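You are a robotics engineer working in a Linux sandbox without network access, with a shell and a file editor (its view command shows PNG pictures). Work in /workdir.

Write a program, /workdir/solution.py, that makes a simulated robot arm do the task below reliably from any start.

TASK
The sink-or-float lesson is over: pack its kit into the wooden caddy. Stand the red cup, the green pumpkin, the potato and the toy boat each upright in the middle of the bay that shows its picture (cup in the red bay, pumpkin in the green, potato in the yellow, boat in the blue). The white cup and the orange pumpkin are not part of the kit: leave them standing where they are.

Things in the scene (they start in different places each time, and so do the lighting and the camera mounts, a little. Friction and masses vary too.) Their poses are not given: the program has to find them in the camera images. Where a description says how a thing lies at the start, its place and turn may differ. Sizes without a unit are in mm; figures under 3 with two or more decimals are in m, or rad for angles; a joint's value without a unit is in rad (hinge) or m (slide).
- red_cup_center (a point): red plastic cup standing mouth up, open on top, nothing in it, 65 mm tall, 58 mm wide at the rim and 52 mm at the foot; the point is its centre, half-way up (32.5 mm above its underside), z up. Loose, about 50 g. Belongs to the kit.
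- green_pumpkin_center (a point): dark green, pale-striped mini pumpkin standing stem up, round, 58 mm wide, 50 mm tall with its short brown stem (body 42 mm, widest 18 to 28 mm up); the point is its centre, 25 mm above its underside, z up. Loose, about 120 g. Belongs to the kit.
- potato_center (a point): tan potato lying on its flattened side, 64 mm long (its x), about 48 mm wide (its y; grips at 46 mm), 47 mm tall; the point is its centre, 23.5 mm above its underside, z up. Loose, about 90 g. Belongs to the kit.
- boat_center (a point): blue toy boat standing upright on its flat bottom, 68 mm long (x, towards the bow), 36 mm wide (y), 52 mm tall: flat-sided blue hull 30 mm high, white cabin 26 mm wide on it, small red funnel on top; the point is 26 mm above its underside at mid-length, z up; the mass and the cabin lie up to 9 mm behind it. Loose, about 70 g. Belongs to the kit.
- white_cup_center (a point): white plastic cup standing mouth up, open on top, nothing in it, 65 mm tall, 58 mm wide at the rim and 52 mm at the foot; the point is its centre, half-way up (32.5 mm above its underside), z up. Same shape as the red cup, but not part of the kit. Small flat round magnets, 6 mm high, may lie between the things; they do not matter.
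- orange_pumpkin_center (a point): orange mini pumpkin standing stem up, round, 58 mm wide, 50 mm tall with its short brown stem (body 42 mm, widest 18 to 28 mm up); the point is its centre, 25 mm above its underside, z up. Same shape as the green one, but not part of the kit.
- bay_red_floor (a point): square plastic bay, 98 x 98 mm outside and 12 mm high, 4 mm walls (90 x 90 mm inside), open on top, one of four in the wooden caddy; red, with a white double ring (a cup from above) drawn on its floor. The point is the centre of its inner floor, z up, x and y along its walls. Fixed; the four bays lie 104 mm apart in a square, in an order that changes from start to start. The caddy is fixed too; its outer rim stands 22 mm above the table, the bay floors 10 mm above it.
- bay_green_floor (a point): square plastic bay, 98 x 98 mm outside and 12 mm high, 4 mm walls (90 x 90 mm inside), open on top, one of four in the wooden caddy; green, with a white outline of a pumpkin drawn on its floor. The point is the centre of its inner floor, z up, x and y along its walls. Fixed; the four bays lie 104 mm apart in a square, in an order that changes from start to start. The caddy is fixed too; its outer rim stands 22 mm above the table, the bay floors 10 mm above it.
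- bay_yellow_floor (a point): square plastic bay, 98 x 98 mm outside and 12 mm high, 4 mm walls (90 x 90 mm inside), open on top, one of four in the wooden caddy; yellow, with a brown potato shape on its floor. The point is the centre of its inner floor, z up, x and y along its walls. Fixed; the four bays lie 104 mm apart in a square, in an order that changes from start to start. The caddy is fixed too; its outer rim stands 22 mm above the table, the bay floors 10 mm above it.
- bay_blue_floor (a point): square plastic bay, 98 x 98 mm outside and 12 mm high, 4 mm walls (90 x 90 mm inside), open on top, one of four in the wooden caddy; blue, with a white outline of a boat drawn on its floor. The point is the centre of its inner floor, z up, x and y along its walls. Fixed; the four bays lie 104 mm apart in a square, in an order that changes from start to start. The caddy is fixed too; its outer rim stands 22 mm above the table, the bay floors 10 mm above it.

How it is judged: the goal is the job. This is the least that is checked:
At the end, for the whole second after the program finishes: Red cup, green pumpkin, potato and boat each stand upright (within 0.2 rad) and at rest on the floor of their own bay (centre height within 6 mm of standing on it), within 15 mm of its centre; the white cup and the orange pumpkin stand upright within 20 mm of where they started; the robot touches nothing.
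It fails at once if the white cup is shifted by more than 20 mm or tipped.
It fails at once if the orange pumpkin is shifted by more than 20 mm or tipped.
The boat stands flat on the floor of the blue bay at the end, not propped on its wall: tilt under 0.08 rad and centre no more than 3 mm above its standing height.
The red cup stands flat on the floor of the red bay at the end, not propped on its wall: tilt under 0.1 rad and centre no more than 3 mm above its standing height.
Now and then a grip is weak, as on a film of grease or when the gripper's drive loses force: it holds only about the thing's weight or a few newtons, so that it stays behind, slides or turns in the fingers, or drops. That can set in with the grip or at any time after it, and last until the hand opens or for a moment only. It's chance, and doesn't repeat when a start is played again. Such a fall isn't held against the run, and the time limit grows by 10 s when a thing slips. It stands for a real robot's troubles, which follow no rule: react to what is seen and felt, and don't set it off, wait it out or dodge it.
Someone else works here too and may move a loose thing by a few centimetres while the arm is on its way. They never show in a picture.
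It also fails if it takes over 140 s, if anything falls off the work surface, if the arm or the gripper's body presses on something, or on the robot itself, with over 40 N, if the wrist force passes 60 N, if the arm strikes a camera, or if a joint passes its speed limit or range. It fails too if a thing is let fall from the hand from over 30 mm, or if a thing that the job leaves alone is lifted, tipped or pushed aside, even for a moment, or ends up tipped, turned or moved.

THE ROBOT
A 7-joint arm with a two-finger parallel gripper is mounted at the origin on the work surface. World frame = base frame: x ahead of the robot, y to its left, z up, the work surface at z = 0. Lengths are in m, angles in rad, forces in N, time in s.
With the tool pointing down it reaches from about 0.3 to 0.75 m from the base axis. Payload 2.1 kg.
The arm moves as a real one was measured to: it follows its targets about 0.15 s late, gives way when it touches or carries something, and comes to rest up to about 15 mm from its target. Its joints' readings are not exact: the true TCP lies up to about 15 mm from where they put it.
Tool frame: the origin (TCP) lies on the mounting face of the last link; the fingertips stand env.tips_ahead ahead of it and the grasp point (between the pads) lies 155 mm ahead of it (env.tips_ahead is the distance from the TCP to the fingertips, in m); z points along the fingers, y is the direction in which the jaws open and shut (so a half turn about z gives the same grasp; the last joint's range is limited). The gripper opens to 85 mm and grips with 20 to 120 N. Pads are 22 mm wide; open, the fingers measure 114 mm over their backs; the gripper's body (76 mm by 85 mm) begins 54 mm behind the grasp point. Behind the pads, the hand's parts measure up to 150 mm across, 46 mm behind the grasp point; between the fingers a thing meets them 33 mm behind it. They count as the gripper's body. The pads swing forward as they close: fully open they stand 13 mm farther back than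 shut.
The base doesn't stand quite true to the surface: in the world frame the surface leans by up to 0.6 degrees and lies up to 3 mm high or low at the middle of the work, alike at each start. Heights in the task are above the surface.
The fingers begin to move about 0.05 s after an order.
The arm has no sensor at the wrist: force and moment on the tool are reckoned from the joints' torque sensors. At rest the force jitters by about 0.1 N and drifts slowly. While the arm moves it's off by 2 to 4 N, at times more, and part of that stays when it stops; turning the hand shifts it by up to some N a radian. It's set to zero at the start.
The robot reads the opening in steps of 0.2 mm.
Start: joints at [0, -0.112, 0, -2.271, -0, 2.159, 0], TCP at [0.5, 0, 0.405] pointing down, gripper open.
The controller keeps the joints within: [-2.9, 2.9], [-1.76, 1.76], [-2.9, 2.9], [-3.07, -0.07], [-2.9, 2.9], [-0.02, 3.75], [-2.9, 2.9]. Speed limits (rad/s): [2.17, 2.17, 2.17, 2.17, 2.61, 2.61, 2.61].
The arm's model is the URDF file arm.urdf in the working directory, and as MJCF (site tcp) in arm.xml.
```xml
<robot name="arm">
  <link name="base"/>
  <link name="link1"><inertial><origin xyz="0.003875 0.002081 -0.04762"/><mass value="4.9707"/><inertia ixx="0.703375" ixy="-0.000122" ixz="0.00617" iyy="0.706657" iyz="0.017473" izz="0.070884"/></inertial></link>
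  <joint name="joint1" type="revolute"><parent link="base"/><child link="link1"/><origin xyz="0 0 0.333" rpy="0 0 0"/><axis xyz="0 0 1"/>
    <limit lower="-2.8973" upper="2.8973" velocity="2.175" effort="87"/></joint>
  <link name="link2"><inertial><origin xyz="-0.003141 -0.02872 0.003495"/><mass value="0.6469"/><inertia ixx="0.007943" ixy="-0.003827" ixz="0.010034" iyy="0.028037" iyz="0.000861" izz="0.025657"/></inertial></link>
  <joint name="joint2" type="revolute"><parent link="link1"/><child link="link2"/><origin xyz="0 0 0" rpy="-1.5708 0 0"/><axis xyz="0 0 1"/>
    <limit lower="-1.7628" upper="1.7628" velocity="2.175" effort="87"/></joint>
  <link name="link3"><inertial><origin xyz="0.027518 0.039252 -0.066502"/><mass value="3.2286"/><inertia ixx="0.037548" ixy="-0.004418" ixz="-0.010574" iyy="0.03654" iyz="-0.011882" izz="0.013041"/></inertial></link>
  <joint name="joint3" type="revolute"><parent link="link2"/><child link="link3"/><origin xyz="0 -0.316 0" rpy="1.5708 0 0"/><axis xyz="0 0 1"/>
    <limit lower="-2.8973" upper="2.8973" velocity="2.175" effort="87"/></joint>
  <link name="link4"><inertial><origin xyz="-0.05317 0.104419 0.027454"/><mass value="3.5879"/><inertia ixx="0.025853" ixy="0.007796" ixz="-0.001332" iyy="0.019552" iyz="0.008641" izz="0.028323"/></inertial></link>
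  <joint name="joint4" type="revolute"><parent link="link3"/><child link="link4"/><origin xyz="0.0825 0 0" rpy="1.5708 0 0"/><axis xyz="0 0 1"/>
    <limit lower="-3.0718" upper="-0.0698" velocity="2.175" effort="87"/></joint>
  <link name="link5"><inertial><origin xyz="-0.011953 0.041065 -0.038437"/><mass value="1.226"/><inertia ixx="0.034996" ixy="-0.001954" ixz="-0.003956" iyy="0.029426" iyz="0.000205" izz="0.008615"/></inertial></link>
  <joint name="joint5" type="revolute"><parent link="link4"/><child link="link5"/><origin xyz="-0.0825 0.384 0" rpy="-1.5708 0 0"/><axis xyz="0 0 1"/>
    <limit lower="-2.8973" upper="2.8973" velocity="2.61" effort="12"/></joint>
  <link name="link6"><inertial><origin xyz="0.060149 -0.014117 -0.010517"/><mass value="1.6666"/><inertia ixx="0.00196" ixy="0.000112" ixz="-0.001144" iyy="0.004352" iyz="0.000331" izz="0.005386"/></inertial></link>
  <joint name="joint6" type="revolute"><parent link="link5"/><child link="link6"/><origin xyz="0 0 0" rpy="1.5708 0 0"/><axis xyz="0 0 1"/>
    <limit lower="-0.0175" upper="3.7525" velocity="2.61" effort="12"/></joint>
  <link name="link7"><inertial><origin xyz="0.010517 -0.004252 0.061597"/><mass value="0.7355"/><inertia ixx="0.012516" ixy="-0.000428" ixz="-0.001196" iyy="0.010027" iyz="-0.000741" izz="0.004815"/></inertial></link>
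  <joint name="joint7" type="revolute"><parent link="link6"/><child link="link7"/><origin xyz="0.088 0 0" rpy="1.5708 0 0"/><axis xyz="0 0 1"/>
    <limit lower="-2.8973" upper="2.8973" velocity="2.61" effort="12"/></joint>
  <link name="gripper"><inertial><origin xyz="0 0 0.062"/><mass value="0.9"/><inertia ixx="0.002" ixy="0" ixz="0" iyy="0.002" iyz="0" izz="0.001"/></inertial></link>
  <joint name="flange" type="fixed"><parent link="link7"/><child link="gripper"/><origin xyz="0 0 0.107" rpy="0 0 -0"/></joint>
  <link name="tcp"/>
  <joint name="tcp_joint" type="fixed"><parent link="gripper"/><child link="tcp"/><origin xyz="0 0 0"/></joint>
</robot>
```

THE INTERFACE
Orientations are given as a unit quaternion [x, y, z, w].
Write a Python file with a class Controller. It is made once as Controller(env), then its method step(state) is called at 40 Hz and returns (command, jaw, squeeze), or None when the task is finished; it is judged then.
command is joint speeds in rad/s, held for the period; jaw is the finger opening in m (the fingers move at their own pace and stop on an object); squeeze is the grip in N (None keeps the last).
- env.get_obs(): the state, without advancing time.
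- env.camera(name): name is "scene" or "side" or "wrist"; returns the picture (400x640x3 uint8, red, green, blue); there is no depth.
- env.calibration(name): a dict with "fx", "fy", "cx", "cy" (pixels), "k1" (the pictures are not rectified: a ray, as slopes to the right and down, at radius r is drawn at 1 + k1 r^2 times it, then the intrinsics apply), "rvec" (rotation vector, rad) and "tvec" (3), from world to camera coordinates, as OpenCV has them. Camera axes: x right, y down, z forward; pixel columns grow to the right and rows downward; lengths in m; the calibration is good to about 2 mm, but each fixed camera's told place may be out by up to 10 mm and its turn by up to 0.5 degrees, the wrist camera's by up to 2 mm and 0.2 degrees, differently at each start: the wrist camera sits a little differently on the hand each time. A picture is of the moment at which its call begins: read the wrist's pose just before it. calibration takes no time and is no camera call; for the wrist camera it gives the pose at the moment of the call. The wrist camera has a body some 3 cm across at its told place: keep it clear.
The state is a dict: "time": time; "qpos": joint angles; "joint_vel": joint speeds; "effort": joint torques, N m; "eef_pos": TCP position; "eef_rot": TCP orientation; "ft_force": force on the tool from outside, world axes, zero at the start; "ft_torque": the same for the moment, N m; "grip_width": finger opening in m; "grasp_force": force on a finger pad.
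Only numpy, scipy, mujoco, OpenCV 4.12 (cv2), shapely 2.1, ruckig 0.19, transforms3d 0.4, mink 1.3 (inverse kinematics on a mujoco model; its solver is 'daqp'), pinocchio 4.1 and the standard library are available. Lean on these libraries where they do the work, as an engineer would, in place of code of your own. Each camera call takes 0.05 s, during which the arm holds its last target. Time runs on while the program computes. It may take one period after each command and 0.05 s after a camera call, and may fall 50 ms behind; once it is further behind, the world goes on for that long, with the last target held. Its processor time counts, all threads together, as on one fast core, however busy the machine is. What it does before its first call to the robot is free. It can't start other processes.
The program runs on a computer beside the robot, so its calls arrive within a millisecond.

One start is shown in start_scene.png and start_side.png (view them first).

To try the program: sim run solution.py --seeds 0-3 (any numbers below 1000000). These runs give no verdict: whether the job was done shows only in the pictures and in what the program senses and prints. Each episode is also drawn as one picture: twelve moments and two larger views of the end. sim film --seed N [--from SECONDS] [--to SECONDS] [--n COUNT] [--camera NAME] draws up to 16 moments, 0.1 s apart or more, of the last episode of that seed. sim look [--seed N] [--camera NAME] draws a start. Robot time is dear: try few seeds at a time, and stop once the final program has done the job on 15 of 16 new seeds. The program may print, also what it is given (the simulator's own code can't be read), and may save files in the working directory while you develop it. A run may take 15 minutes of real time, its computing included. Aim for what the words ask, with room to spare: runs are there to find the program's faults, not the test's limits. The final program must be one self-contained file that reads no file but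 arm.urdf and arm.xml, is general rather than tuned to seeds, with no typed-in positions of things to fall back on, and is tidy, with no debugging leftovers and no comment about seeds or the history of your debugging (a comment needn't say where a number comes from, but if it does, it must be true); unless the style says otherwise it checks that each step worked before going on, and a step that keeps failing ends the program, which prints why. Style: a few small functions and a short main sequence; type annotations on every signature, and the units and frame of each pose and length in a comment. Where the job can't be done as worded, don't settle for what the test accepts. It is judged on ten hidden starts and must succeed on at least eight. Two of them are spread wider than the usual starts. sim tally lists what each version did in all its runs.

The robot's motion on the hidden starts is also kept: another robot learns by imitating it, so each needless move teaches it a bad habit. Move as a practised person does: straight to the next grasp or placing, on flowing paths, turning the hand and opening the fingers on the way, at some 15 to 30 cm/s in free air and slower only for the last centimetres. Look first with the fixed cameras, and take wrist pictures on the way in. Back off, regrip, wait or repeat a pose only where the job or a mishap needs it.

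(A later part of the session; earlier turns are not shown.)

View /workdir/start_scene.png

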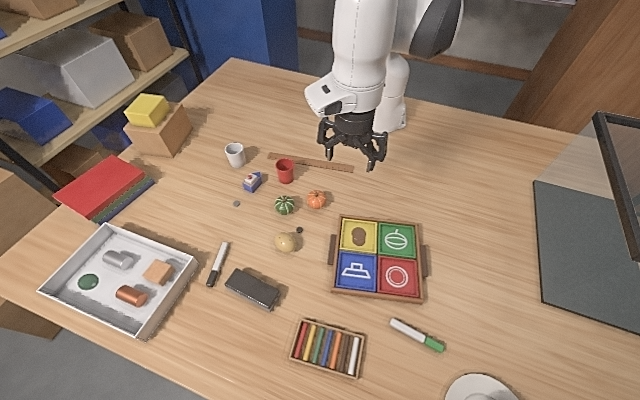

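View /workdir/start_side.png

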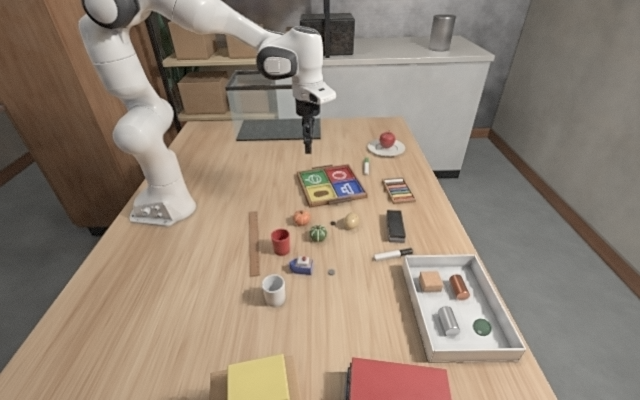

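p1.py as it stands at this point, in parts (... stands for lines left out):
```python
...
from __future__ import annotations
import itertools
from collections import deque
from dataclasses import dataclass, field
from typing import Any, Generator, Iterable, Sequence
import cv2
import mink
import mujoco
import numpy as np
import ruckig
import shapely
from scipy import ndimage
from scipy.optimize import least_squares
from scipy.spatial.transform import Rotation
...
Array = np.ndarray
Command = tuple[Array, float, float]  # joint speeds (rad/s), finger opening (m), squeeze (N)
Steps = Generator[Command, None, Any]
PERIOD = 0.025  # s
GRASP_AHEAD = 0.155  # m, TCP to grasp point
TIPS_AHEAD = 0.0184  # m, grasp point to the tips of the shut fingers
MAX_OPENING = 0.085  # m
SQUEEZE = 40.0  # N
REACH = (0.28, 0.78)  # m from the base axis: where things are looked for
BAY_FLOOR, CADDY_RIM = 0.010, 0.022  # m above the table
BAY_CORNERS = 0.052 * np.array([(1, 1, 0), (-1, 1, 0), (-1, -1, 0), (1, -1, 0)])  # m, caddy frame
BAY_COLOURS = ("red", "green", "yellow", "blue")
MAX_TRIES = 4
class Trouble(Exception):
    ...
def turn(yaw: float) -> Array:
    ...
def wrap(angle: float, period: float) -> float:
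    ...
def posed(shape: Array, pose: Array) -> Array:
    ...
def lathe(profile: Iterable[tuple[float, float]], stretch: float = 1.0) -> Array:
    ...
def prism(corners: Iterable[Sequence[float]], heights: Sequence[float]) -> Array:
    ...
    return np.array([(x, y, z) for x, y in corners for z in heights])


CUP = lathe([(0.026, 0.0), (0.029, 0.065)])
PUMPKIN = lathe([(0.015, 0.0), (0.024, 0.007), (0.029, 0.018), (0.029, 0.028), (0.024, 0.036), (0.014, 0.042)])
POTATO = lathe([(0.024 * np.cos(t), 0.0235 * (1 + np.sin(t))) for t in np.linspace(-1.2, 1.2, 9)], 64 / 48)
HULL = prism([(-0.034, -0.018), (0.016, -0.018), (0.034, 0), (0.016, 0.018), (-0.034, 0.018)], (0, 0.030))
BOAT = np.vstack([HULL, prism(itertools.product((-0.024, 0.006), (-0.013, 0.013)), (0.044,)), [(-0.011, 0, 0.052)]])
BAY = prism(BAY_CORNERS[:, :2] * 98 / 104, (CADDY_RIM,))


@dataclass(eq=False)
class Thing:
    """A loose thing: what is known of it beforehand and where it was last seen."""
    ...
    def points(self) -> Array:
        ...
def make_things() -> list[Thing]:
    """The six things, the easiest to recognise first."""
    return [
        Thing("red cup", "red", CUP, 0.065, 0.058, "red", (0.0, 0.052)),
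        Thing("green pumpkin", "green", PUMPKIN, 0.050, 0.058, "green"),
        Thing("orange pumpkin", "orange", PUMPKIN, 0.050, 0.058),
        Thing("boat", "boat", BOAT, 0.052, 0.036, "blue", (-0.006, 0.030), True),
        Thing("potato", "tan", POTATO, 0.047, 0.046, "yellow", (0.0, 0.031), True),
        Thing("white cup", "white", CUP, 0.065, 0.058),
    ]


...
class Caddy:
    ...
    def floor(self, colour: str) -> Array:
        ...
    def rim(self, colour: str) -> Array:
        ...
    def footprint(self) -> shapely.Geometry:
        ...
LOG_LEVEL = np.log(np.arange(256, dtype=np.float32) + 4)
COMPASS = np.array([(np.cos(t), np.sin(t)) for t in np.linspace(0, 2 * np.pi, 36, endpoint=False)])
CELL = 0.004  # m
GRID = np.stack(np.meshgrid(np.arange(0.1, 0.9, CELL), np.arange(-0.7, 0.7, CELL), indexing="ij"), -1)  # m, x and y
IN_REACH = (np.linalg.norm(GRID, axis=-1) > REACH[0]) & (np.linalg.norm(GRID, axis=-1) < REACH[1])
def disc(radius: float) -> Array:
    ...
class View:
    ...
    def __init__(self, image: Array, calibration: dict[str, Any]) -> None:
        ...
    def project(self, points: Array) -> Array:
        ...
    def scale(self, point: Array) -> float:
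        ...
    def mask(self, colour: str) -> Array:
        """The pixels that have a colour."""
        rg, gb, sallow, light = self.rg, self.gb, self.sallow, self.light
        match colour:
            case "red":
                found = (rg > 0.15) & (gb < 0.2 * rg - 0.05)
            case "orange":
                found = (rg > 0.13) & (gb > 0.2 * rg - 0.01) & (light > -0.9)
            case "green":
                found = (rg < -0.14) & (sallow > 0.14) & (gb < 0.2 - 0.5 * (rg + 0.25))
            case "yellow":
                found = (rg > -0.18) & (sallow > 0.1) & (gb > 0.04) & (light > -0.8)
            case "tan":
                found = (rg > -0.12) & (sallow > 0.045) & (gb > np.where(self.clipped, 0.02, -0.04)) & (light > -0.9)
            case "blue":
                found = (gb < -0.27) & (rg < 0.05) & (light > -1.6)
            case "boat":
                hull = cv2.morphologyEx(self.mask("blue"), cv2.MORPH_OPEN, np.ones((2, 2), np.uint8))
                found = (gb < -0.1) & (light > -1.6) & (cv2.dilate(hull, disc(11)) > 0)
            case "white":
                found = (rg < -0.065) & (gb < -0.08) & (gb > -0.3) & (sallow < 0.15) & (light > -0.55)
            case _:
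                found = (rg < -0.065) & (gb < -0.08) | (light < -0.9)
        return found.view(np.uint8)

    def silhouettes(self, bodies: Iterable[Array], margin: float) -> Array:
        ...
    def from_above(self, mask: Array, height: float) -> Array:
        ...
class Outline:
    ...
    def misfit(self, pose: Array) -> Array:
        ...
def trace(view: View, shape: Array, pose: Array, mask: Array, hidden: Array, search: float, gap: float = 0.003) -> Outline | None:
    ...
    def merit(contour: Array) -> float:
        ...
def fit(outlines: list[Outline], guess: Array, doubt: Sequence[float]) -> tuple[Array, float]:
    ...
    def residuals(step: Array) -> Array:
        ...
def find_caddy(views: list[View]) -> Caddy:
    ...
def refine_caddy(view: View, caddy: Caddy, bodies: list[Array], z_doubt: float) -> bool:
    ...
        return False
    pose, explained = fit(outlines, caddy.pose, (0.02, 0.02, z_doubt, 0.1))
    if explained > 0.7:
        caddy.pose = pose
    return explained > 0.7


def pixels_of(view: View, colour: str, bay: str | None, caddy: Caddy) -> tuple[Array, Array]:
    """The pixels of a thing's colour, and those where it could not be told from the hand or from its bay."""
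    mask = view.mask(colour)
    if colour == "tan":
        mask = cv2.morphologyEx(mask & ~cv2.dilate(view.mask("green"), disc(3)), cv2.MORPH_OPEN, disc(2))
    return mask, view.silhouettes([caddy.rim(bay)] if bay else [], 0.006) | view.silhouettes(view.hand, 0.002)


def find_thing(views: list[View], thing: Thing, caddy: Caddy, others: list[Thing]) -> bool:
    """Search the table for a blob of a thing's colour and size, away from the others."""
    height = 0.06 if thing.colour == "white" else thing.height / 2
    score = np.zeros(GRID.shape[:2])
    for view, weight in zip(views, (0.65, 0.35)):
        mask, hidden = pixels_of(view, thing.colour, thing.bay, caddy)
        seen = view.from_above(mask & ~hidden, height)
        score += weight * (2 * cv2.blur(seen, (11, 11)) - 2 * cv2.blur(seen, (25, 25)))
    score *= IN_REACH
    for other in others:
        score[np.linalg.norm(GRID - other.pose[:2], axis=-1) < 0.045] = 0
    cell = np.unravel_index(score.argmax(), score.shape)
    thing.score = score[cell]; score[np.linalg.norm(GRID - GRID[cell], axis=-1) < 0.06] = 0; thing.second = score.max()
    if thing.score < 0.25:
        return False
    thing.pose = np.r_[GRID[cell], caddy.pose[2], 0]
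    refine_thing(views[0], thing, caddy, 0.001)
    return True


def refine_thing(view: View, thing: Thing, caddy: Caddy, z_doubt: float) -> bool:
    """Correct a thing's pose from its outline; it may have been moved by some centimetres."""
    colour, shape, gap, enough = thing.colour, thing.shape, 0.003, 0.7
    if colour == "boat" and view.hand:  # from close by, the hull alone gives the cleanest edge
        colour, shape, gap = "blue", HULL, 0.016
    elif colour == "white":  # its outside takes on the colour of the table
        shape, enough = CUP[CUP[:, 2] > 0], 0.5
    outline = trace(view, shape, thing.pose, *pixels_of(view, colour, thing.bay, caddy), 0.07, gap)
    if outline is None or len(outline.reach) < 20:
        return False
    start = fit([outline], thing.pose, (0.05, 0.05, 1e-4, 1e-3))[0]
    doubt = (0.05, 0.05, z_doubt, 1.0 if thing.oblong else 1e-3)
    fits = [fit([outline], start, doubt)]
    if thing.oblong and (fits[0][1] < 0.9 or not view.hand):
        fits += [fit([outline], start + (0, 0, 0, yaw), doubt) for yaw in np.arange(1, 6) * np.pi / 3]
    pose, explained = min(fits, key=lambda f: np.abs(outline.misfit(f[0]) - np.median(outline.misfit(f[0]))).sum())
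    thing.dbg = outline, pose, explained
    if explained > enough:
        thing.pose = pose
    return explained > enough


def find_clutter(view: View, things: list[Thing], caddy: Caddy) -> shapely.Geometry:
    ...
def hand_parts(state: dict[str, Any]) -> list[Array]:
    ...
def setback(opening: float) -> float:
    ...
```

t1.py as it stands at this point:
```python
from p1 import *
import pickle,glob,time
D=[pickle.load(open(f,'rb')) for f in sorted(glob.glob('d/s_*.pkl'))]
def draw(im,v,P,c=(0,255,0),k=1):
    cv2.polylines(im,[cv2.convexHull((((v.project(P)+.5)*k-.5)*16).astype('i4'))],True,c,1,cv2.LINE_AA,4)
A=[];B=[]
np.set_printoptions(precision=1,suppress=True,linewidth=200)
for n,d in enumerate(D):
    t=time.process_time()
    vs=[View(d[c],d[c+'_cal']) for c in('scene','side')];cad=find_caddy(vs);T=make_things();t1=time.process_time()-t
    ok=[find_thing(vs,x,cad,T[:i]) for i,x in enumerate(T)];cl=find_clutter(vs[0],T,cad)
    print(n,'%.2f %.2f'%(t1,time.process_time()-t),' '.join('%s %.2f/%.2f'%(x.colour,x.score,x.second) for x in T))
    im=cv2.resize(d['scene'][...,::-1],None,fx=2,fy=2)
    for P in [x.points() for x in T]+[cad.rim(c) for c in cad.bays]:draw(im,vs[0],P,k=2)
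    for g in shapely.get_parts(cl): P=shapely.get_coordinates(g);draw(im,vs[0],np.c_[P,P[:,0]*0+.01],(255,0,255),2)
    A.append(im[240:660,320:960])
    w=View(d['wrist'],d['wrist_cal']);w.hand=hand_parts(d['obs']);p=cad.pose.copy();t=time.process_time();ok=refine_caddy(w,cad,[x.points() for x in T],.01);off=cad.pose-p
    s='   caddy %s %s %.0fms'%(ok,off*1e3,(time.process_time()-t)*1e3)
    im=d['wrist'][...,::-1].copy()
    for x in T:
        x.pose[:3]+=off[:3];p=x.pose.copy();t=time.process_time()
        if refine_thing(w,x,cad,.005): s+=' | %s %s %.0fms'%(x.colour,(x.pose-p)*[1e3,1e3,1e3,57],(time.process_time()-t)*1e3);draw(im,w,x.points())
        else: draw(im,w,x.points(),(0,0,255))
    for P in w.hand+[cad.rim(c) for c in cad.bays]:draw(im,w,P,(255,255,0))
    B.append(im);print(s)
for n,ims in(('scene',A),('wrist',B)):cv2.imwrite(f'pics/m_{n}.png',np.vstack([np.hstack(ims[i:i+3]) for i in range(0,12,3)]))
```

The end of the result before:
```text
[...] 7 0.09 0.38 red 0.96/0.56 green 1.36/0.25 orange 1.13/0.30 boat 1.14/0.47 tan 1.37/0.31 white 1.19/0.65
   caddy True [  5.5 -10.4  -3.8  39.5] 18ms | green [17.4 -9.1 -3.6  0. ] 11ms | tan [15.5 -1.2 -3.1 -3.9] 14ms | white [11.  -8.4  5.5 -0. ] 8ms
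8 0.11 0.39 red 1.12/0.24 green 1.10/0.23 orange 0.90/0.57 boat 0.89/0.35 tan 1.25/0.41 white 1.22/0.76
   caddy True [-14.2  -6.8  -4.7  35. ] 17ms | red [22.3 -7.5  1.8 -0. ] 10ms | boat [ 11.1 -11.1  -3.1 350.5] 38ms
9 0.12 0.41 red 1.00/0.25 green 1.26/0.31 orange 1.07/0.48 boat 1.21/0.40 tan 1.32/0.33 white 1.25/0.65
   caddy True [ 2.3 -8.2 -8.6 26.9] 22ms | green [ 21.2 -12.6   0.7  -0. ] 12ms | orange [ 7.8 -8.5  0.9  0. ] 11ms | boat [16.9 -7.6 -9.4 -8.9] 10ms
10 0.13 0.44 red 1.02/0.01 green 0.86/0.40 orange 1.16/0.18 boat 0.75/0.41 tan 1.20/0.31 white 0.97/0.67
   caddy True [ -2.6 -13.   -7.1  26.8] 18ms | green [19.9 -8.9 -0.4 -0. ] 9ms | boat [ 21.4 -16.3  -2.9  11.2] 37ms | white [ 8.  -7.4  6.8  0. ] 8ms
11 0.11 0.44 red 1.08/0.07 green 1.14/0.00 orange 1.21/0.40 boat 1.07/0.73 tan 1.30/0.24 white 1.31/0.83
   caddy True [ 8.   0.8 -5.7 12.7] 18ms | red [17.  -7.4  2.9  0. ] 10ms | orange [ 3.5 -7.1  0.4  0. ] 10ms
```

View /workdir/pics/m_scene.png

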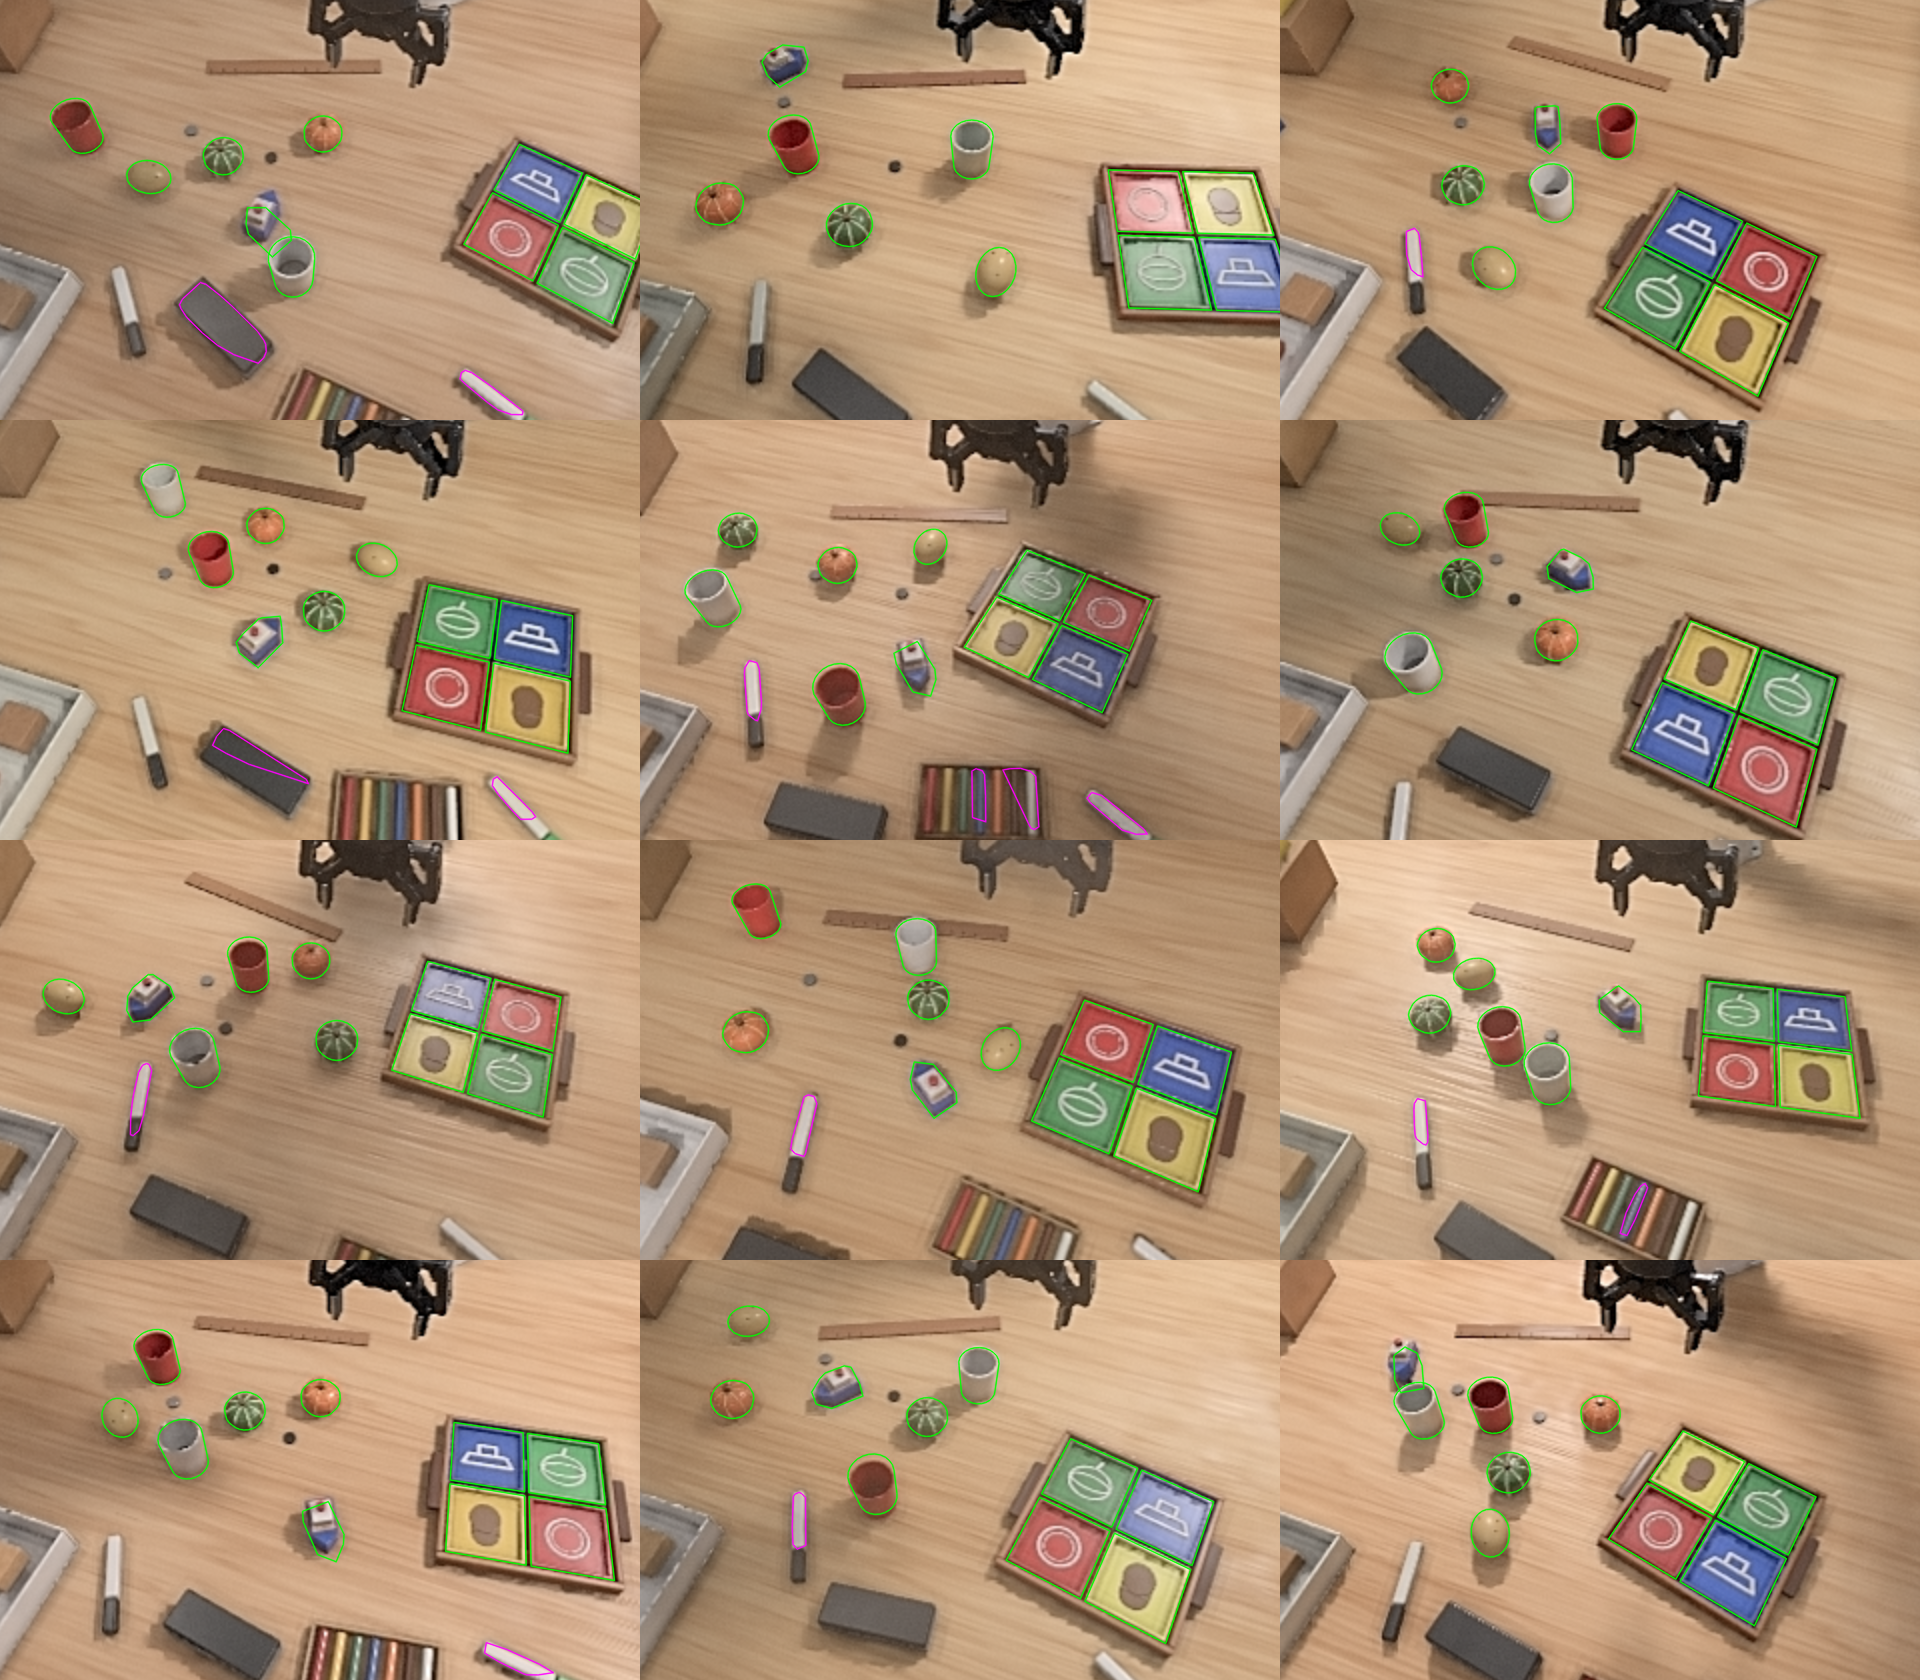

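```bash
cd /workdir; python - <<'E'
s=open('p1.py').read()
def rep(a,b):
    global s
    assert s.count(a)==1,a
    s=s.replace(a,b)
rep(', [(-0.011, 0, 0.052)]])','])')
rep("found = (gb < -0.1) & (light","found = (gb < -0.1) & (rg < 0.05) & (light")
l='        Thing("white cup", "white", CUP, 0.065, 0.058),\n'
rep(l,'');rep('        Thing("boat"',l+'        Thing("boat"')
rep('''def pixels_of(view: View, colour: str, bay: str | None, caddy: Caddy)''','''def pixels_of(view: View, colour: str, alike: list[Array])''')
rep("view.silhouettes([caddy.rim(bay)] if bay else [], 0.006)","view.silhouettes(alike, 0.006)")
rep("from the hand or from its bay.","from the hand or alike bodies (world points, m).")
rep("mask, hidden = pixels_of(view, thing.colour, thing.bay, caddy)","mask, hidden = pixels_of(view, thing.colour, alike)")
rep("    score = np.zeros(GRID.shape[:2])\n","    alike = [caddy.rim(c) for c in BAY_COLOURS] + [t.points() for t in others if t.colour == \"white\"]\n    score = np.zeros(GRID.shape[:2])\n")
rep("refine_thing(views[0], thing, caddy, 0.001)","refine_thing(views[0], thing, alike, 0.001)")
rep("thing: Thing, caddy: Caddy, z_doubt: float","thing: Thing, alike: list[Array], z_doubt: float")
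rep("*pixels_of(view, colour, thing.bay, caddy)","*pixels_of(view, colour, alike)")
open('p1.py','w').write(s)
E
sed -i 's/refine_thing(w,x,cad,.005)/refine_thing(w,x,[cad.rim(x.bay)] if x.bay else [],.005)/' t1.py; OMP_NUM_THREADS=1 python t1.py | grep -v caddy
cat > p2.py <<'E'


# ---------------------------------------------------------------- moving

# The arm acts as a damped spring on its targets. These figures were fitted to its recorded motion.
JOINT_SPRING = np.array([28.6, 21.5, 35.8, 17.9, 25.0, 17.9, 7.2])  # N m/rad
JOINT_DAMPER = np.array([3.45, 6.0, 3.5, 3.3, 1.65, 0.7, 0.6])  # N m s/rad
JOINT_FRICTION = np.array([0.49, 0.65, 0.42, 0.9, 0.47, 0.57, 0.3])  # N m
TCP_SPRING = np.repeat([690.0, 9.7], 3)[:, None]  # N/m, N m/rad
TCP_DAMPER = np.repeat([25.6, 1.15], 3)[:, None]  # N s/m, N m s/rad
LAG, DAMPER_LAG = 0.16, 0.06  # s: the whole lag, and the part of it that is left to the dampers
JOINT_SPEED = 0.85 * np.array([2.17, 2.17, 2.17, 2.17, 2.61, 2.61, 2.61])  # rad/s
RISE_SPEED = 0.25  # m/s


class Glide:
    """Jerk-limited motion of some coordinates towards a goal that may change at any time."""

    def __init__(self, start: Array, speed: list[float], acceleration: list[float]) -> None:
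        self.planner = ruckig.Ruckig(len(start), PERIOD)
        self.given, self.result = ruckig.InputParameter(len(start)), ruckig.OutputParameter(len(start))
        self.given.current_position = start
        self.given.max_velocity, self.given.max_acceleration = speed, acceleration
        self.given.max_jerk = [7 * a for a in acceleration]
        self.given.synchronization = ruckig.Synchronization.Phase

    def advance(self, goal: Array) -> list[float]:
        """The coordinates one period later."""
        self.given.target_position = goal
        self.planner.update(self.given, self.result)
        self.result.pass_to_input(self.given)
        return self.result.new_position


class Arm:
    """Glides the hand towards self.goal, making up for the joints' friction and sag."""

    def __init__(self) -> None:
        self.model = mujoco.MjModel.from_xml_path("arm.xml")
        self.kinematics = mink.Configuration(self.model)
        self.reach_task = mink.FrameTask("tcp", "site", 1.0, 0.5)
        self.posture_task = mink.PostureTask(self.model, [0, 0, 0.01, 0, 0, 0, 0])
        self.posture_task.set_target(np.zeros(7))
        self.limits = [mink.ConfigurationLimit(self.model, min_distance_from_limits=0.1)]
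        self.opening = MAX_OPENING  # m
        self.direction = np.zeros(7)  # the way each joint last moved, -1 to 1
        self.trim = np.zeros(7)  # rad
        self.trimming = True

    def start(self, state: dict[str, Any]) -> None:
        """Take over from where the arm stands."""
        self.state, self.target = state, np.array(state["qpos"])
        self.kinematics.update(self.target)
        self.history = deque([(state["time"], self.target.copy())], 20)  # s, planned joint angles
        self.planned, self.goal = self.pose(), self.pose()
        self.across = Glide(self.planned[[0, 1, 3]], [0.27, 0.27, 1.3], [0.8, 0.8, 4.0])
        self.upward = Glide(self.planned[2:3], [RISE_SPEED], [1.0])

    def pose(self) -> Array:
        """The hand's pose by the joints' readings."""
        tool = Rotation.from_quat(self.state["eef_rot"]).as_matrix()
        return np.r_[self.state["eef_pos"] + GRASP_AHEAD * tool[:, 2], np.arctan2(tool[1, 0], tool[0, 0])]

    def tick(self, z_speed: float = RISE_SPEED) -> Command:
        """The command for the next period; z_speed (m/s) limits the vertical speed."""
        self.upward.given.max_velocity = [z_speed]
        self.planned[[0, 1, 3]] = self.across.advance(self.goal[[0, 1, 3]])
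        self.planned[2:3] = self.upward.advance(self.goal[2:3])
        tool = turn(self.planned[3]) @ np.diag([1.0, -1.0, -1.0])
        tcp = self.planned[:3] - GRASP_AHEAD * tool[:, 2]
        self.reach_task.set_target(mink.SE3.from_rotation_and_translation(mink.SO3.from_matrix(tool), tcp))
        speeds = mink.solve_ik(self.kinematics, [self.reach_task, self.posture_task], PERIOD, "daqp", 1e-5, limits=self.limits)
        self.kinematics.integrate_inplace(speeds, PERIOD)
        command = (self.kinematics.q + self.feedforward(speeds) + self.feedback() - self.target) / PERIOD
        command /= max(1.0, np.max(abs(command) / JOINT_SPEED))
        self.target = self.target + command * PERIOD
        return command, self.opening, SQUEEZE

    def feedforward(self, speeds: Array) -> Array:
        """How far (rad) the targets must lead to drive the joints at the planned speeds (rad/s)."""
        jacobian = self.kinematics.get_frame_jacobian("tcp", "site")
        spring = jacobian.T @ (TCP_SPRING * jacobian) + np.diag(JOINT_SPRING)
        damper = jacobian.T @ (TCP_DAMPER * jacobian) + np.diag(JOINT_DAMPER)
        self.direction += (np.sign(speeds) - self.direction) * np.minimum(abs(speeds) * PERIOD / 0.001, 0.3)
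        return np.linalg.solve(spring, JOINT_FRICTION * self.direction + damper @ speeds) - DAMPER_LAG * speeds

    def feedback(self) -> Array:
        """A gentle correction (rad) for what the joints have missed of their plan."""
        self.history.append((self.state["time"] + PERIOD, self.kinematics.q))
        times, angles = map(np.array, zip(*self.history))
        error = np.array([np.interp(self.state["time"] - LAG + PERIOD, times, a) for a in angles.T]) - self.state["qpos"]
        if self.trimming:
            self.trim = np.clip(self.trim + 0.8 * PERIOD * error, -0.03, 0.03)
        return self.trim + 0.3 * error

    def wait(self, duration: float) -> Steps:
        """Carry on towards the goal for a time (s)."""
        for _ in range(round(duration / PERIOD)):
            yield self.tick()


# ---------------------------------------------------------------- planning


def clearance(hand: Array, opening: float, obstacles: list[tuple[shapely.Geometry, float]]) -> float:
    """Least gap (m) between the fingers at a hand pose and obstacles, given as (outline, z of top) in m."""
    gaps = [0.1]
    for outline, top in obstacles:
        rise = top - hand[2]  # the hand is wider further up
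        half = (0.011 + 0.2 * max(rise, 0), opening / 2 + 0.0145 + 0.55 * max(rise - 0.01, 0), 0)
        fingers = shapely.Polygon(posed(np.sign(BAY_CORNERS) * half, hand)[:, :2])
        if rise > -TIPS_AHEAD - 0.004 and not outline.is_empty:
            gaps.append(fingers.distance(outline) - np.sqrt(fingers.intersection(outline).area))
    return min(gaps)


def footprint(thing: Thing) -> shapely.Geometry:
    """A thing's outline on the table (m)."""
    return shapely.multipoints(thing.points()[:, :2]).convex_hull


@dataclass
class Grasp:
    """A way to take hold of a thing."""

    hand: Array  # hand pose
    opening: float  # m, on the way in
    cost: float  # in rad of turning; a tight fit costs much


def plan_grasp(thing: Thing, obstacles: list[tuple[shapely.Geometry, float]], yaw: float) -> Grasp:
    """The grasp with room for the fingers that needs least turning from a yaw."""
    point = posed(np.array([thing.hold[0], 0, thing.hold[1]]), thing.pose)
    near = [o for o in obstacles if o[0].distance(shapely.Point(point[:2])) < 0.11]
    if thing.oblong:
        yaws = yaw + wrap(thing.pose[3] - yaw, np.pi) + np.pi * np.array([0, -1, 1])
    else:
        yaws = yaw + np.pi / 12 * np.arange(-8, 9)
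    bearing = np.arctan2(point[1], point[0])
    grasps = []
    for option, slack in itertools.product(yaws[abs(yaws - bearing) < 2.2], (0.024, 0.014)):
        hand, opening = np.r_[point, option], thing.width + slack
        tight = max(0.0, 0.02 - clearance(hand, opening, near))
        grasps.append(Grasp(hand, opening, abs(option - yaw) + 0.3 * abs(option - bearing) + 150 * (tight + 0.024 - slack)))
    return min(grasps, key=lambda g: g.cost)


# ---------------------------------------------------------------- the job


class Controller:
    """Looks the table over, then packs the kit one thing after another."""

    def __init__(self, env: Any) -> None:
        self.env, self.arm, self.things = env, Arm(), make_things()
        self.steps = self.run()

    def step(self, state: dict[str, Any]) -> Command | None:
        """The next command, or None when the program has ended."""
        self.arm.state = state
        return next(self.steps, None)

    def run(self) -> Steps:
        """The main sequence."""
        self.arm.start(self.arm.state)
        try:
            self.survey()
            while todo := [t for t in self.things if t.bay and not t.packed]:
                thing = min(todo, key=self.effort)
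                yield from self.reach_for(thing)
                yield from self.grip(thing)
                yield from self.carry(thing)
                yield from self.release(thing)
            self.arm.goal[2] += 0.1
            yield from self.arm.wait(0.9)
            self.look()
        except Trouble as trouble:
            print(f"Stopped: {trouble}")

    def look(self, camera: str = "wrist") -> View:
        """Take a picture."""
        state, calibration = self.env.get_obs(), self.env.calibration(camera)
        view = View(self.env.camera(camera), calibration)
        if camera == "wrist":
            view.hand = hand_parts(state)
        return view

    def survey(self) -> None:
        """Find everything with the fixed cameras, and bring it into line with what the wrist camera sees."""
        views = [self.look("scene"), self.look("side")]
        self.caddy = find_caddy(views)
        for i, thing in enumerate(self.things):
            if not find_thing(views, thing, self.caddy, self.things[:i]):
                raise Trouble(f"the {thing.name} is not in sight")
        self.clutter = find_clutter(views[0], self.things, self.caddy)
        before, view = self.caddy.pose, self.look()
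        refine_caddy(view, self.caddy, [t.points() for t in self.things], 0.008)
        change = self.caddy.pose - before
        for thing in self.things:
            thing.pose = np.r_[posed(thing.pose[:3] - before[:3], np.r_[self.caddy.pose[:3], change[3]]), thing.pose[3] + change[3]]
            self.update(view, thing, 0.001)

    def update(self, view: View, thing: Thing, z_doubt: float) -> bool:
        """Correct a loose thing's pose from a wrist picture."""
        return refine_thing(view, thing, [self.caddy.rim(thing.bay)] if thing.bay else [], z_doubt)

    def obstacles(self, thing: Thing) -> list[tuple[shapely.Geometry, float]]:
        """All but one thing, as (outline, z of top) in m."""
        table = self.caddy.pose[2]
        others = [(footprint(t), t.pose[2] + t.height) for t in self.things if t is not thing]
        return others + [(self.caddy.footprint(), table + CADDY_RIM), (self.clutter, table + 0.025)]

    def effort(self, thing: Thing) -> float:
        """How awkward it is to fetch a thing next: tight and far grasps are left for later."""
        grasp = plan_grasp(thing, self.obstacles(thing), self.arm.planned[3])
        return grasp.cost + 6 * np.linalg.norm(thing.pose[:2] - self.caddy.pose[:2])

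    def skyline(self, thing: Thing, goal: Array) -> float:
        """z (m) of the highest obstacle near the straight way from the hand to a goal."""
        way = shapely.LineString([self.arm.pose()[:2], goal[:2]])
        return max([top for outline, top in self.obstacles(thing) if way.distance(outline) < 0.07] + [self.caddy.pose[2]])

    def reach_for(self, thing: Thing) -> Steps:
        """Arc over to a thing and lower the open fingers round it, correcting by wrist pictures on the way."""
        arm = self.arm
        grasp = plan_grasp(thing, self.obstacles(thing), arm.planned[3])
        cruise = thing.pose[2] + 0.125
        looks = deque([(0.09, 0.2), (0.02, 0.15), (0.02, 0.095)])  # m: distance and height at which to look
        seen, deadline = False, arm.state["time"] + 8
        while looks or np.linalg.norm(arm.planned[:3] - grasp.hand[:3]) > 0.001:
            hand = arm.pose()
            distance = np.linalg.norm(hand[:2] - grasp.hand[:2])
            if looks and distance < looks[0][0] and hand[2] - thing.pose[2] < looks[0][1] and arm.planned[2] > grasp.hand[2] + 0.01:
                looks.popleft()
                view, before = self.look(), thing.pose
                seen = self.update(view, thing, 0.003)
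                print(f"{arm.state['time']:.2f} {thing.name} {seen} d={distance:.3f} z={hand[2]:.3f}", np.round((thing.pose - before) * 1e3, 1), np.round(thing.pose * 1e3, 1))
                if len(looks) == 2:
                    for other in self.things:
                        if other is not thing and not other.packed and np.linalg.norm(other.pose[:2] - thing.pose[:2]) < 0.13:
                            self.update(view, other, 0.001)
                grasp = plan_grasp(thing, self.obstacles(thing), grasp.hand[3])
            left = np.linalg.norm(arm.planned[:2] - grasp.hand[:2]) + 0.05 * abs(arm.planned[3] - grasp.hand[3])
            if arm.planned[2] > cruise - 0.045 or left < 0.01:
                arm.goal[[0, 1, 3]] = grasp.hand[[0, 1, 3]]
            if hand[2] > cruise - 0.045:
                arm.opening = grasp.opening
            arm.goal[2] = cruise if left > 0.045 else grasp.hand[2] if left < 0.008 and len(looks) < 2 else cruise - 0.035
            if arm.state["time"] > deadline:
                raise Trouble(f"the hand does not get to the {thing.name}")
            yield arm.tick(0.2 if arm.goal[2] < arm.planned[2] else RISE_SPEED)
        yield from arm.wait(0.1)

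    def grip(self, thing: Thing) -> Steps:
        """Close the fingers and note where the thing sits in them."""
        arm = self.arm
        arm.opening, arm.trimming = 0.0, False
        for _ in range(40):
            yield arm.tick()
            if arm.state["grasp_force"] > 0.6 * SQUEEZE:
                break
        hand = arm.pose()
        self.in_hand = np.r_[turn(-hand[3]) @ (thing.pose[:3] - hand[:3]), wrap(thing.pose[3] - hand[3], 2 * np.pi)]
        print(f"{arm.state['time']:.2f} grip", np.round(self.in_hand * 1e3, 1), arm.state["grip_width"], arm.state["grasp_force"])
        self.in_hand[1], self.in_hand[3] = 0, np.pi * round(self.in_hand[3] / np.pi)
        self.held_width = arm.state["grip_width"]
        arm.trimming = True

    def carry(self, thing: Thing) -> Steps:
        """Arc over to the thing's bay and lower it until it stands."""
        arm = self.arm
        yaw = arm.planned[3]

        def place() -> Array:
            final = yaw + wrap(self.caddy.pose[3] - yaw, np.pi / 2) if thing.oblong else yaw
            return np.r_[self.caddy.floor(thing.bay) - turn(final) @ self.in_hand[:3], final]

        goal = place()
        cruise = self.skyline(thing, goal) + 0.025 - self.in_hand[2]
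        looks = deque([0.09, 0.02])
        forces: deque[float] = deque(maxlen=12)
        first = True
        while True:
            hand = arm.pose()
            thing.pose = np.r_[posed(self.in_hand[:3], hand), hand[3] + self.in_hand[3]]
            if arm.state["grip_width"] < self.held_width - 0.012:
                arm.goal = arm.planned.copy(); arm.goal[2] += 0.05; arm.opening = MAX_OPENING
                yield from arm.wait(1.5)
                self.look(); self.look("scene"); self.look("side")
                raise Trouble(f"lost the {thing.name} at {arm.state['time'] - 1.5}")
            if first and hand[2] > cruise - 0.02:
                first = False; self.look()
            if looks and np.linalg.norm(hand[:2] - goal[:2]) < looks[0]:
                looks.popleft()
                before = self.caddy.pose
                ok = refine_caddy(self.look(), self.caddy, [t.points() for t in self.things], 0.004)
                print(f"{arm.state['time']:.2f} caddy {ok}", np.round((self.caddy.pose - before) * 1e3, 1), np.round(self.caddy.pose * 1e3, 1))
                goal = place()
            left = np.linalg.norm(arm.planned[:2] - goal[:2]) + 0.05 * abs(arm.planned[3] - goal[3])
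            if arm.planned[2] > cruise - 0.04:
                arm.goal[[0, 1, 3]] = goal[[0, 1, 3]]
            arm.goal[2] = cruise if left > 0.035 else goal[2] - 0.004 if left < 0.008 and not looks else goal[2] + 0.035
            forces.append(arm.state["ft_force"][2])
            if not looks and hand[2] < goal[2] + 0.02:
                arm.trimming = False
                if forces[-1] - np.median(forces) > 2.5 or hand[2] < goal[2] - 0.001 or (arm.planned[2] < goal[2] - 0.0039 and abs(arm.state["joint_vel"]).max() < 0.01):
                    break
            yield arm.tick(RISE_SPEED if left > 0.035 else np.clip(4 * (arm.planned[2] - goal[2]), 0.035, 0.2))
        print(f"{arm.state['time']:.2f} down", np.round((hand - goal) * 1e3, 1), round(forces[-1] - np.median(forces), 1), arm.state["grip_width"])

    def release(self, thing: Thing) -> Steps:
        """Open the fingers just enough to let go."""
        arm = self.arm
        arm.goal[2] = arm.pose()[2]
        arm.opening = self.held_width + 0.016
        while arm.state["grip_width"] < self.held_width + 0.006:
            yield arm.tick()
        arm.trimming, thing.packed = True, True
E
cat > devtail.py <<'E'

import pickle as _p, time as _t
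class _Env:
    def __init__(s,env): s.e=env; s.f=None; s.tips_ahead=env.tips_ahead
    def get_obs(s): return s.e.get_obs()
    def calibration(s,n): return s.e.calibration(n)
    def camera(s,n):
        o=s.e.get_obs();c=s.e.calibration(n);im=s.e.camera(n);s.put(('pic',n,o,c,im,[(t.name,t.pose.copy(),t.packed) for t in s.c.things],getattr(getattr(s.c,'caddy',None),'__dict__',None)));return im
    def put(s,x):
        if s.f is None:
            i=int(s.e.calibration('scene')['tvec'][2]*1e7)%100000;print('ID',i);s.f=open(f'd/r{i}.pkl','wb')
        _p.dump(x,s.f);s.f.flush()
_C=Controller
class Controller(_C):
    def __init__(s,env):
        e=_Env(env);e.c=s;super().__init__(e)
    def step(s,st):
        t=_t.process_time();r=super().step(st);s.env.put(('st',st,s.arm.planned.copy(),s.arm.opening,_t.process_time()-t));return r
E
cat > go.sh <<'E'
#!/bin/bash
cd /workdir; cat ${SRC:-p1.py p2.py} devtail.py > dev.py; sim run dev.py --seeds $1 > out.txt; cat out.txt
python - <<'P'
import re,os
for l in open('out.txt'):
    if m:=re.match(r'seed (\d+):',l): s=m[1]
    if m:=re.match(r'\s*ID (\d+)',l): os.replace(f'd/r{m[1]}.pkl',f'd/run_{s}.pkl')
P
E
chmod +x go.sh; time ./go.sh 0-1
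```

```text
0 0.22 0.55 red 1.10/0.65 green 1.28/0.28 orange 1.21/0.32 white 1.24/0.73 boat 1.09/0.14 tan 1.35/0.32
1 0.16 0.46 red 1.05/0.15 green 1.18/0.03 orange 1.05/0.53 white 1.11/0.58 boat 0.87/0.28 tan 1.22/0.33
2 0.12 0.42 red 1.06/0.21 green 1.29/0.00 orange 0.98/0.57 white 1.17/0.42 boat 1.17/0.15 tan 1.25/0.31
3 0.12 0.42 red 0.97/0.45 green 1.23/0.28 orange 1.13/0.33 white 1.23/0.60 boat 0.96/0.40 tan 1.18/0.32
4 0.12 0.42 red 1.19/0.29 green 1.23/0.25 orange 1.16/0.29 white 1.31/0.64 boat 1.19/0.39 tan 1.39/0.32
5 0.12 0.47 red 0.94/0.20 green 1.19/0.02 orange 1.20/0.54 white 1.20/0.69 boat 1.10/0.07 tan 1.27/0.33
6 0.14 0.45 red 1.15/0.21 green 1.24/0.00 orange 1.17/0.13 white 1.32/0.69 boat 1.22/0.16 tan 1.28/0.32
7 0.09 0.37 red 0.96/0.56 green 1.36/0.25 orange 1.13/0.30 white 1.19/0.65 boat 1.05/0.38 tan 1.37/0.31
8 0.12 0.40 red 1.12/0.24 green 1.10/0.23 orange 0.90/0.57 white 1.22/0.76 boat 0.89/0.35 tan 1.25/0.41
9 0.10 0.38 red 1.00/0.25 green 1.26/0.31 orange 1.07/0.48 white 1.25/0.65 boat 1.21/0.40 tan 1.32/0.33
10 0.09 0.39 red 1.02/0.01 green 0.86/0.00 orange 1.16/0.18 white 0.97/0.67 boat 0.76/0.40 tan 1.20/0.31
11 0.12 0.40 red 1.08/0.07 green 1.14/0.00 orange 1.21/0.40 white 1.31/0.83 boat 1.20/0.10 tan 1.30/0.24
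seed 0: ran (31.17 s, 0.24 s of it while the program computed)
  peaks (forces smoothed over 0.04 s; joint_speed as a share of its limit): {'wrist_N': 26.42, 'joint_speed': 0.44}
  printed:
    ID 35278
    1.27 green pumpkin True d=0.089 z=0.134 [-8.   6.   3.8 -0. ] [ 537.6 -216.    -1.2   34.5]
    1.57 green pumpkin True d=0.018 z=0.114 [-3.6  2.  -0.4 -0. ] [ 534.  -214.    -1.7   34.5]
    1.97 green pumpkin True d=0.007 z=0.090 [-0.5  1.9  0.2 -0. ] [ 533.5 -212.1   -1.5   34.5]
    2.59 grip [  0.2   1.  -26.8  32.3] 0.056225000000000004 42.74026495870203
    4.97 caddy True [ 6.6  3.6  2.7 -9. ] [ 485.2  278.9   -2.5 -218.5]
    5.32 caddy True [ 2.4  0.8  1.  -0.2] [ 487.5  279.8   -1.4 -218.7]
    5.87 down [-0.5 -0.4 -1.6 -5.3] 8.7 0.056225000000000004
    8.12 boat True d=0.087 z=0.120 [ 3.  -7.7 -1.3  9.4] [ 605.9 -124.3   -7.6 3116.3]
    8.49 boat True d=0.017 z=0.117 [-2.6  3.  -3.5 11.8] [ 603.3 -121.3  -11.  3128.1]
    8.82 boat True d=0.005 z=0.082 [  1.2   2.8  -2.5 -32.7] [ 604.5 -118.6  -13.5 3095.5]
    9.47 grip [   -6.8     8.5   -34.  -3135.7] 0.03633 45.05295162904076
    11.39 caddy True [-4.4  2.  -0.5 14.5] [ 483.2  281.8   -1.9 -204.2]
    11.72 caddy True [ 2.2  2.4 -1.1 -5.4] [ 485.4  284.1   -3.  -209.6]
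    12.34 down [-2.  -1.2 -1.5  1.7] -1.0 0.03633
    15.57 red cup True d=0.085 z=0.120 [-14.4   0.9   7.   -0. ] [ 560.6 -439.1    1.8   34.5]
    15.89 red cup True d=0.018 z=0.117 [-3.9  2.   1.6  0. ] [ 556.7 -437.2    3.3   34.5]
    16.17 red cup True d=0.006 z=0.097 [-0.9  1.3  0.2  0. ] [ 555.7 -435.8    3.6   34.6]
    16.74 grip [ 9.000e-01  2.000e-01 -4.950e+01  2.443e+02] 0.05709 42.656399575062096
    19.59 caddy True [-3.2 -5.8  1.4  4.8] [ 482.2  278.4   -1.6 -204.8]
    19.89 caddy True [ 1.7  0.4 -0.6 -9.5] [ 483.9  278.8   -2.3 -214.3]
    20.42 down [-2.2 -0.9  0.4 -6.7] 49.2 0.057609
    22.87 potato True d=0.083 z=0.120 [-19.3   5.2   6.5   1. ] [ 5.9940e+02 -3.0460e+02  1.5000e+00  1.7704e+03]
    23.19 potato True d=0.018 z=0.117 [ -3.9   2.3   2.5 -29.3] [ 595.4 -302.3    4.1 1741. ]
    23.47 potato True d=0.013 z=0.097 [-0.5  1.2  0.3  6. ] [ 594.9 -301.1    4.4 1747. ]
    24.47 grip [   -3.7    -4.1   -27.4 -3138.9] 0.045326 47.855910658836365
    27.37 caddy True [2.1 4.4 1.1 2. ] [ 486.1  283.2   -1.2 -212.4]
    27.72 caddy True [2.9 0.8 0.6 1. ] [ 488.9  284.1   -0.5 -211.4]
    28.79 down [ 0.6  1.5  2.8 -4.1] 25.8 0.045326
seed 1: ran (29.94 s, 0.22 s of it while the program computed)
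  peaks (forces smoothed over 0.04 s; joint_speed as a share of its limit): {'wrist_N': 32.39, 'joint_speed': 0.55}
  printed:
    ID 98046
    0.99 potato True d=0.086 z=0.188 [-1.4 -1.4 -1.  59.5] [ 645.7   26.7   -6.1 3014.8]
    1.27 potato True d=0.018 z=0.132 [-2.9 -2.5 -0.5 35.4] [ 642.8   24.1   -6.6 3050.2]
    1.59 potato True d=0.005 z=0.087 [-1.2  0.2  1.3 -1.3] [ 641.6   24.3   -5.3 3048.8]
    2.22 grip [-1.0000e-01 -4.0000e-01 -2.6600e+01 -3.1385e+03] 0.045499 44.12720561027527
    3.57 caddy True [ 6.4  6.6  3.7 -4.4] [519.  272.7  -1.3 255.6]
    3.87 caddy False [0. 0. 0. 0.] [519.  272.7  -1.3 255.6]
    4.49 down [-2.9 -0.7 -1.7 -2.3] -1.8 0.045499
    6.99 green pumpkin True d=0.087 z=0.120 [ 6.  -9.7  4.1 -0. ] [ 630.8 -179.8   -0.9   26.9]
    7.37 green pumpkin True d=0.018 z=0.118 [-4.3  1.  -2.1  0. ] [ 626.5 -178.8   -3.    26.9]
    7.67 green pumpkin True d=0.004 z=0.090 [-0.7  1.6 -0.5 -0. ] [ 625.7 -177.1   -3.5   26.9]
    8.34 grip [  -2.4    0.8  -26.8 -232.7] 0.056398000000000004 43.86145431082696
    10.17 caddy True [-1.8 -5.6 -0.5 -2.9] [517.3 267.1  -1.8 252.7]
    10.47 caddy True [ 2.   1.5  0.4 20.9] [519.3 268.6  -1.4 273.7]
    11.14 down [-2.1 -1.6 -3.3 -6.6] 32.6 0.056398000000000004
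    13.77 red cup True d=0.086 z=0.120 [-0.1 -7.9  5.9  0. ] [ 532.3 -298.2    0.9   27. ]
    14.14 red cup True d=0.016 z=0.119 [-4.7  1.9  1.2  0. ] [ 527.6 -296.3    2.1   27. ]
    14.39 red cup True d=0.006 z=0.095 [-0.9  0.9 -0.3 -0. ] [ 526.7 -295.4    1.8   27. ]
    14.97 grip [ 2.000e-01 -0.000e+00 -4.980e+01 -2.333e+02] 0.056917 42.77619443346339
    17.29 caddy True [-4.1  1.5  1.1 -4.9] [ 5.151e+02  2.701e+02 -3.000e-01  2.687e+02]
    17.64 caddy True [  3.    0.6   0.4 -14.4] [5.181e+02 2.707e+02 1.000e-01 2.544e+02]
    18.22 down [-1.8 -1.6  0.  -5.9] 29.0 0.056744
    21.02 boat False d=0.085 z=0.120 [0. 0. 0. 0.] [ 372.  -386.    -5.  2635.4]
    21.34 boat True d=0.017 z=0.117 [ -12.2  -15.5   -2.7 -132.7] [ 359.8 -401.5   -7.7 2502.7]
    21.69 boat True d=0.017 z=0.087 [-0.1  1.8  0.4 -1.8] [ 359.6 -399.7   -7.3 2500.9]
    22.74 grip [-8.7000e+00  4.0000e-01 -3.0100e+01 -3.1355e+03] 0.035811 28.436917662620544
    26.04 caddy True [ 0.3  2.  -1.1 -9.9] [518.5 272.7  -1.  244.5]
    26.37 caddy True [ 3.2 -1.2 -1.6  9.2] [521.6 271.5  -2.6 253.7]
    27.57 down [ 1.2 -0.1 -1.2 -5.3] 0.1 0.035465
seed 0 drawn, picture: /workdir/pics/film_40_0.png
seed 1 drawn, picture: /workdir/pics/film_40_1.png
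2 run

real	0m51.902s
user	0m0.068s
sys	0m0.006s
```

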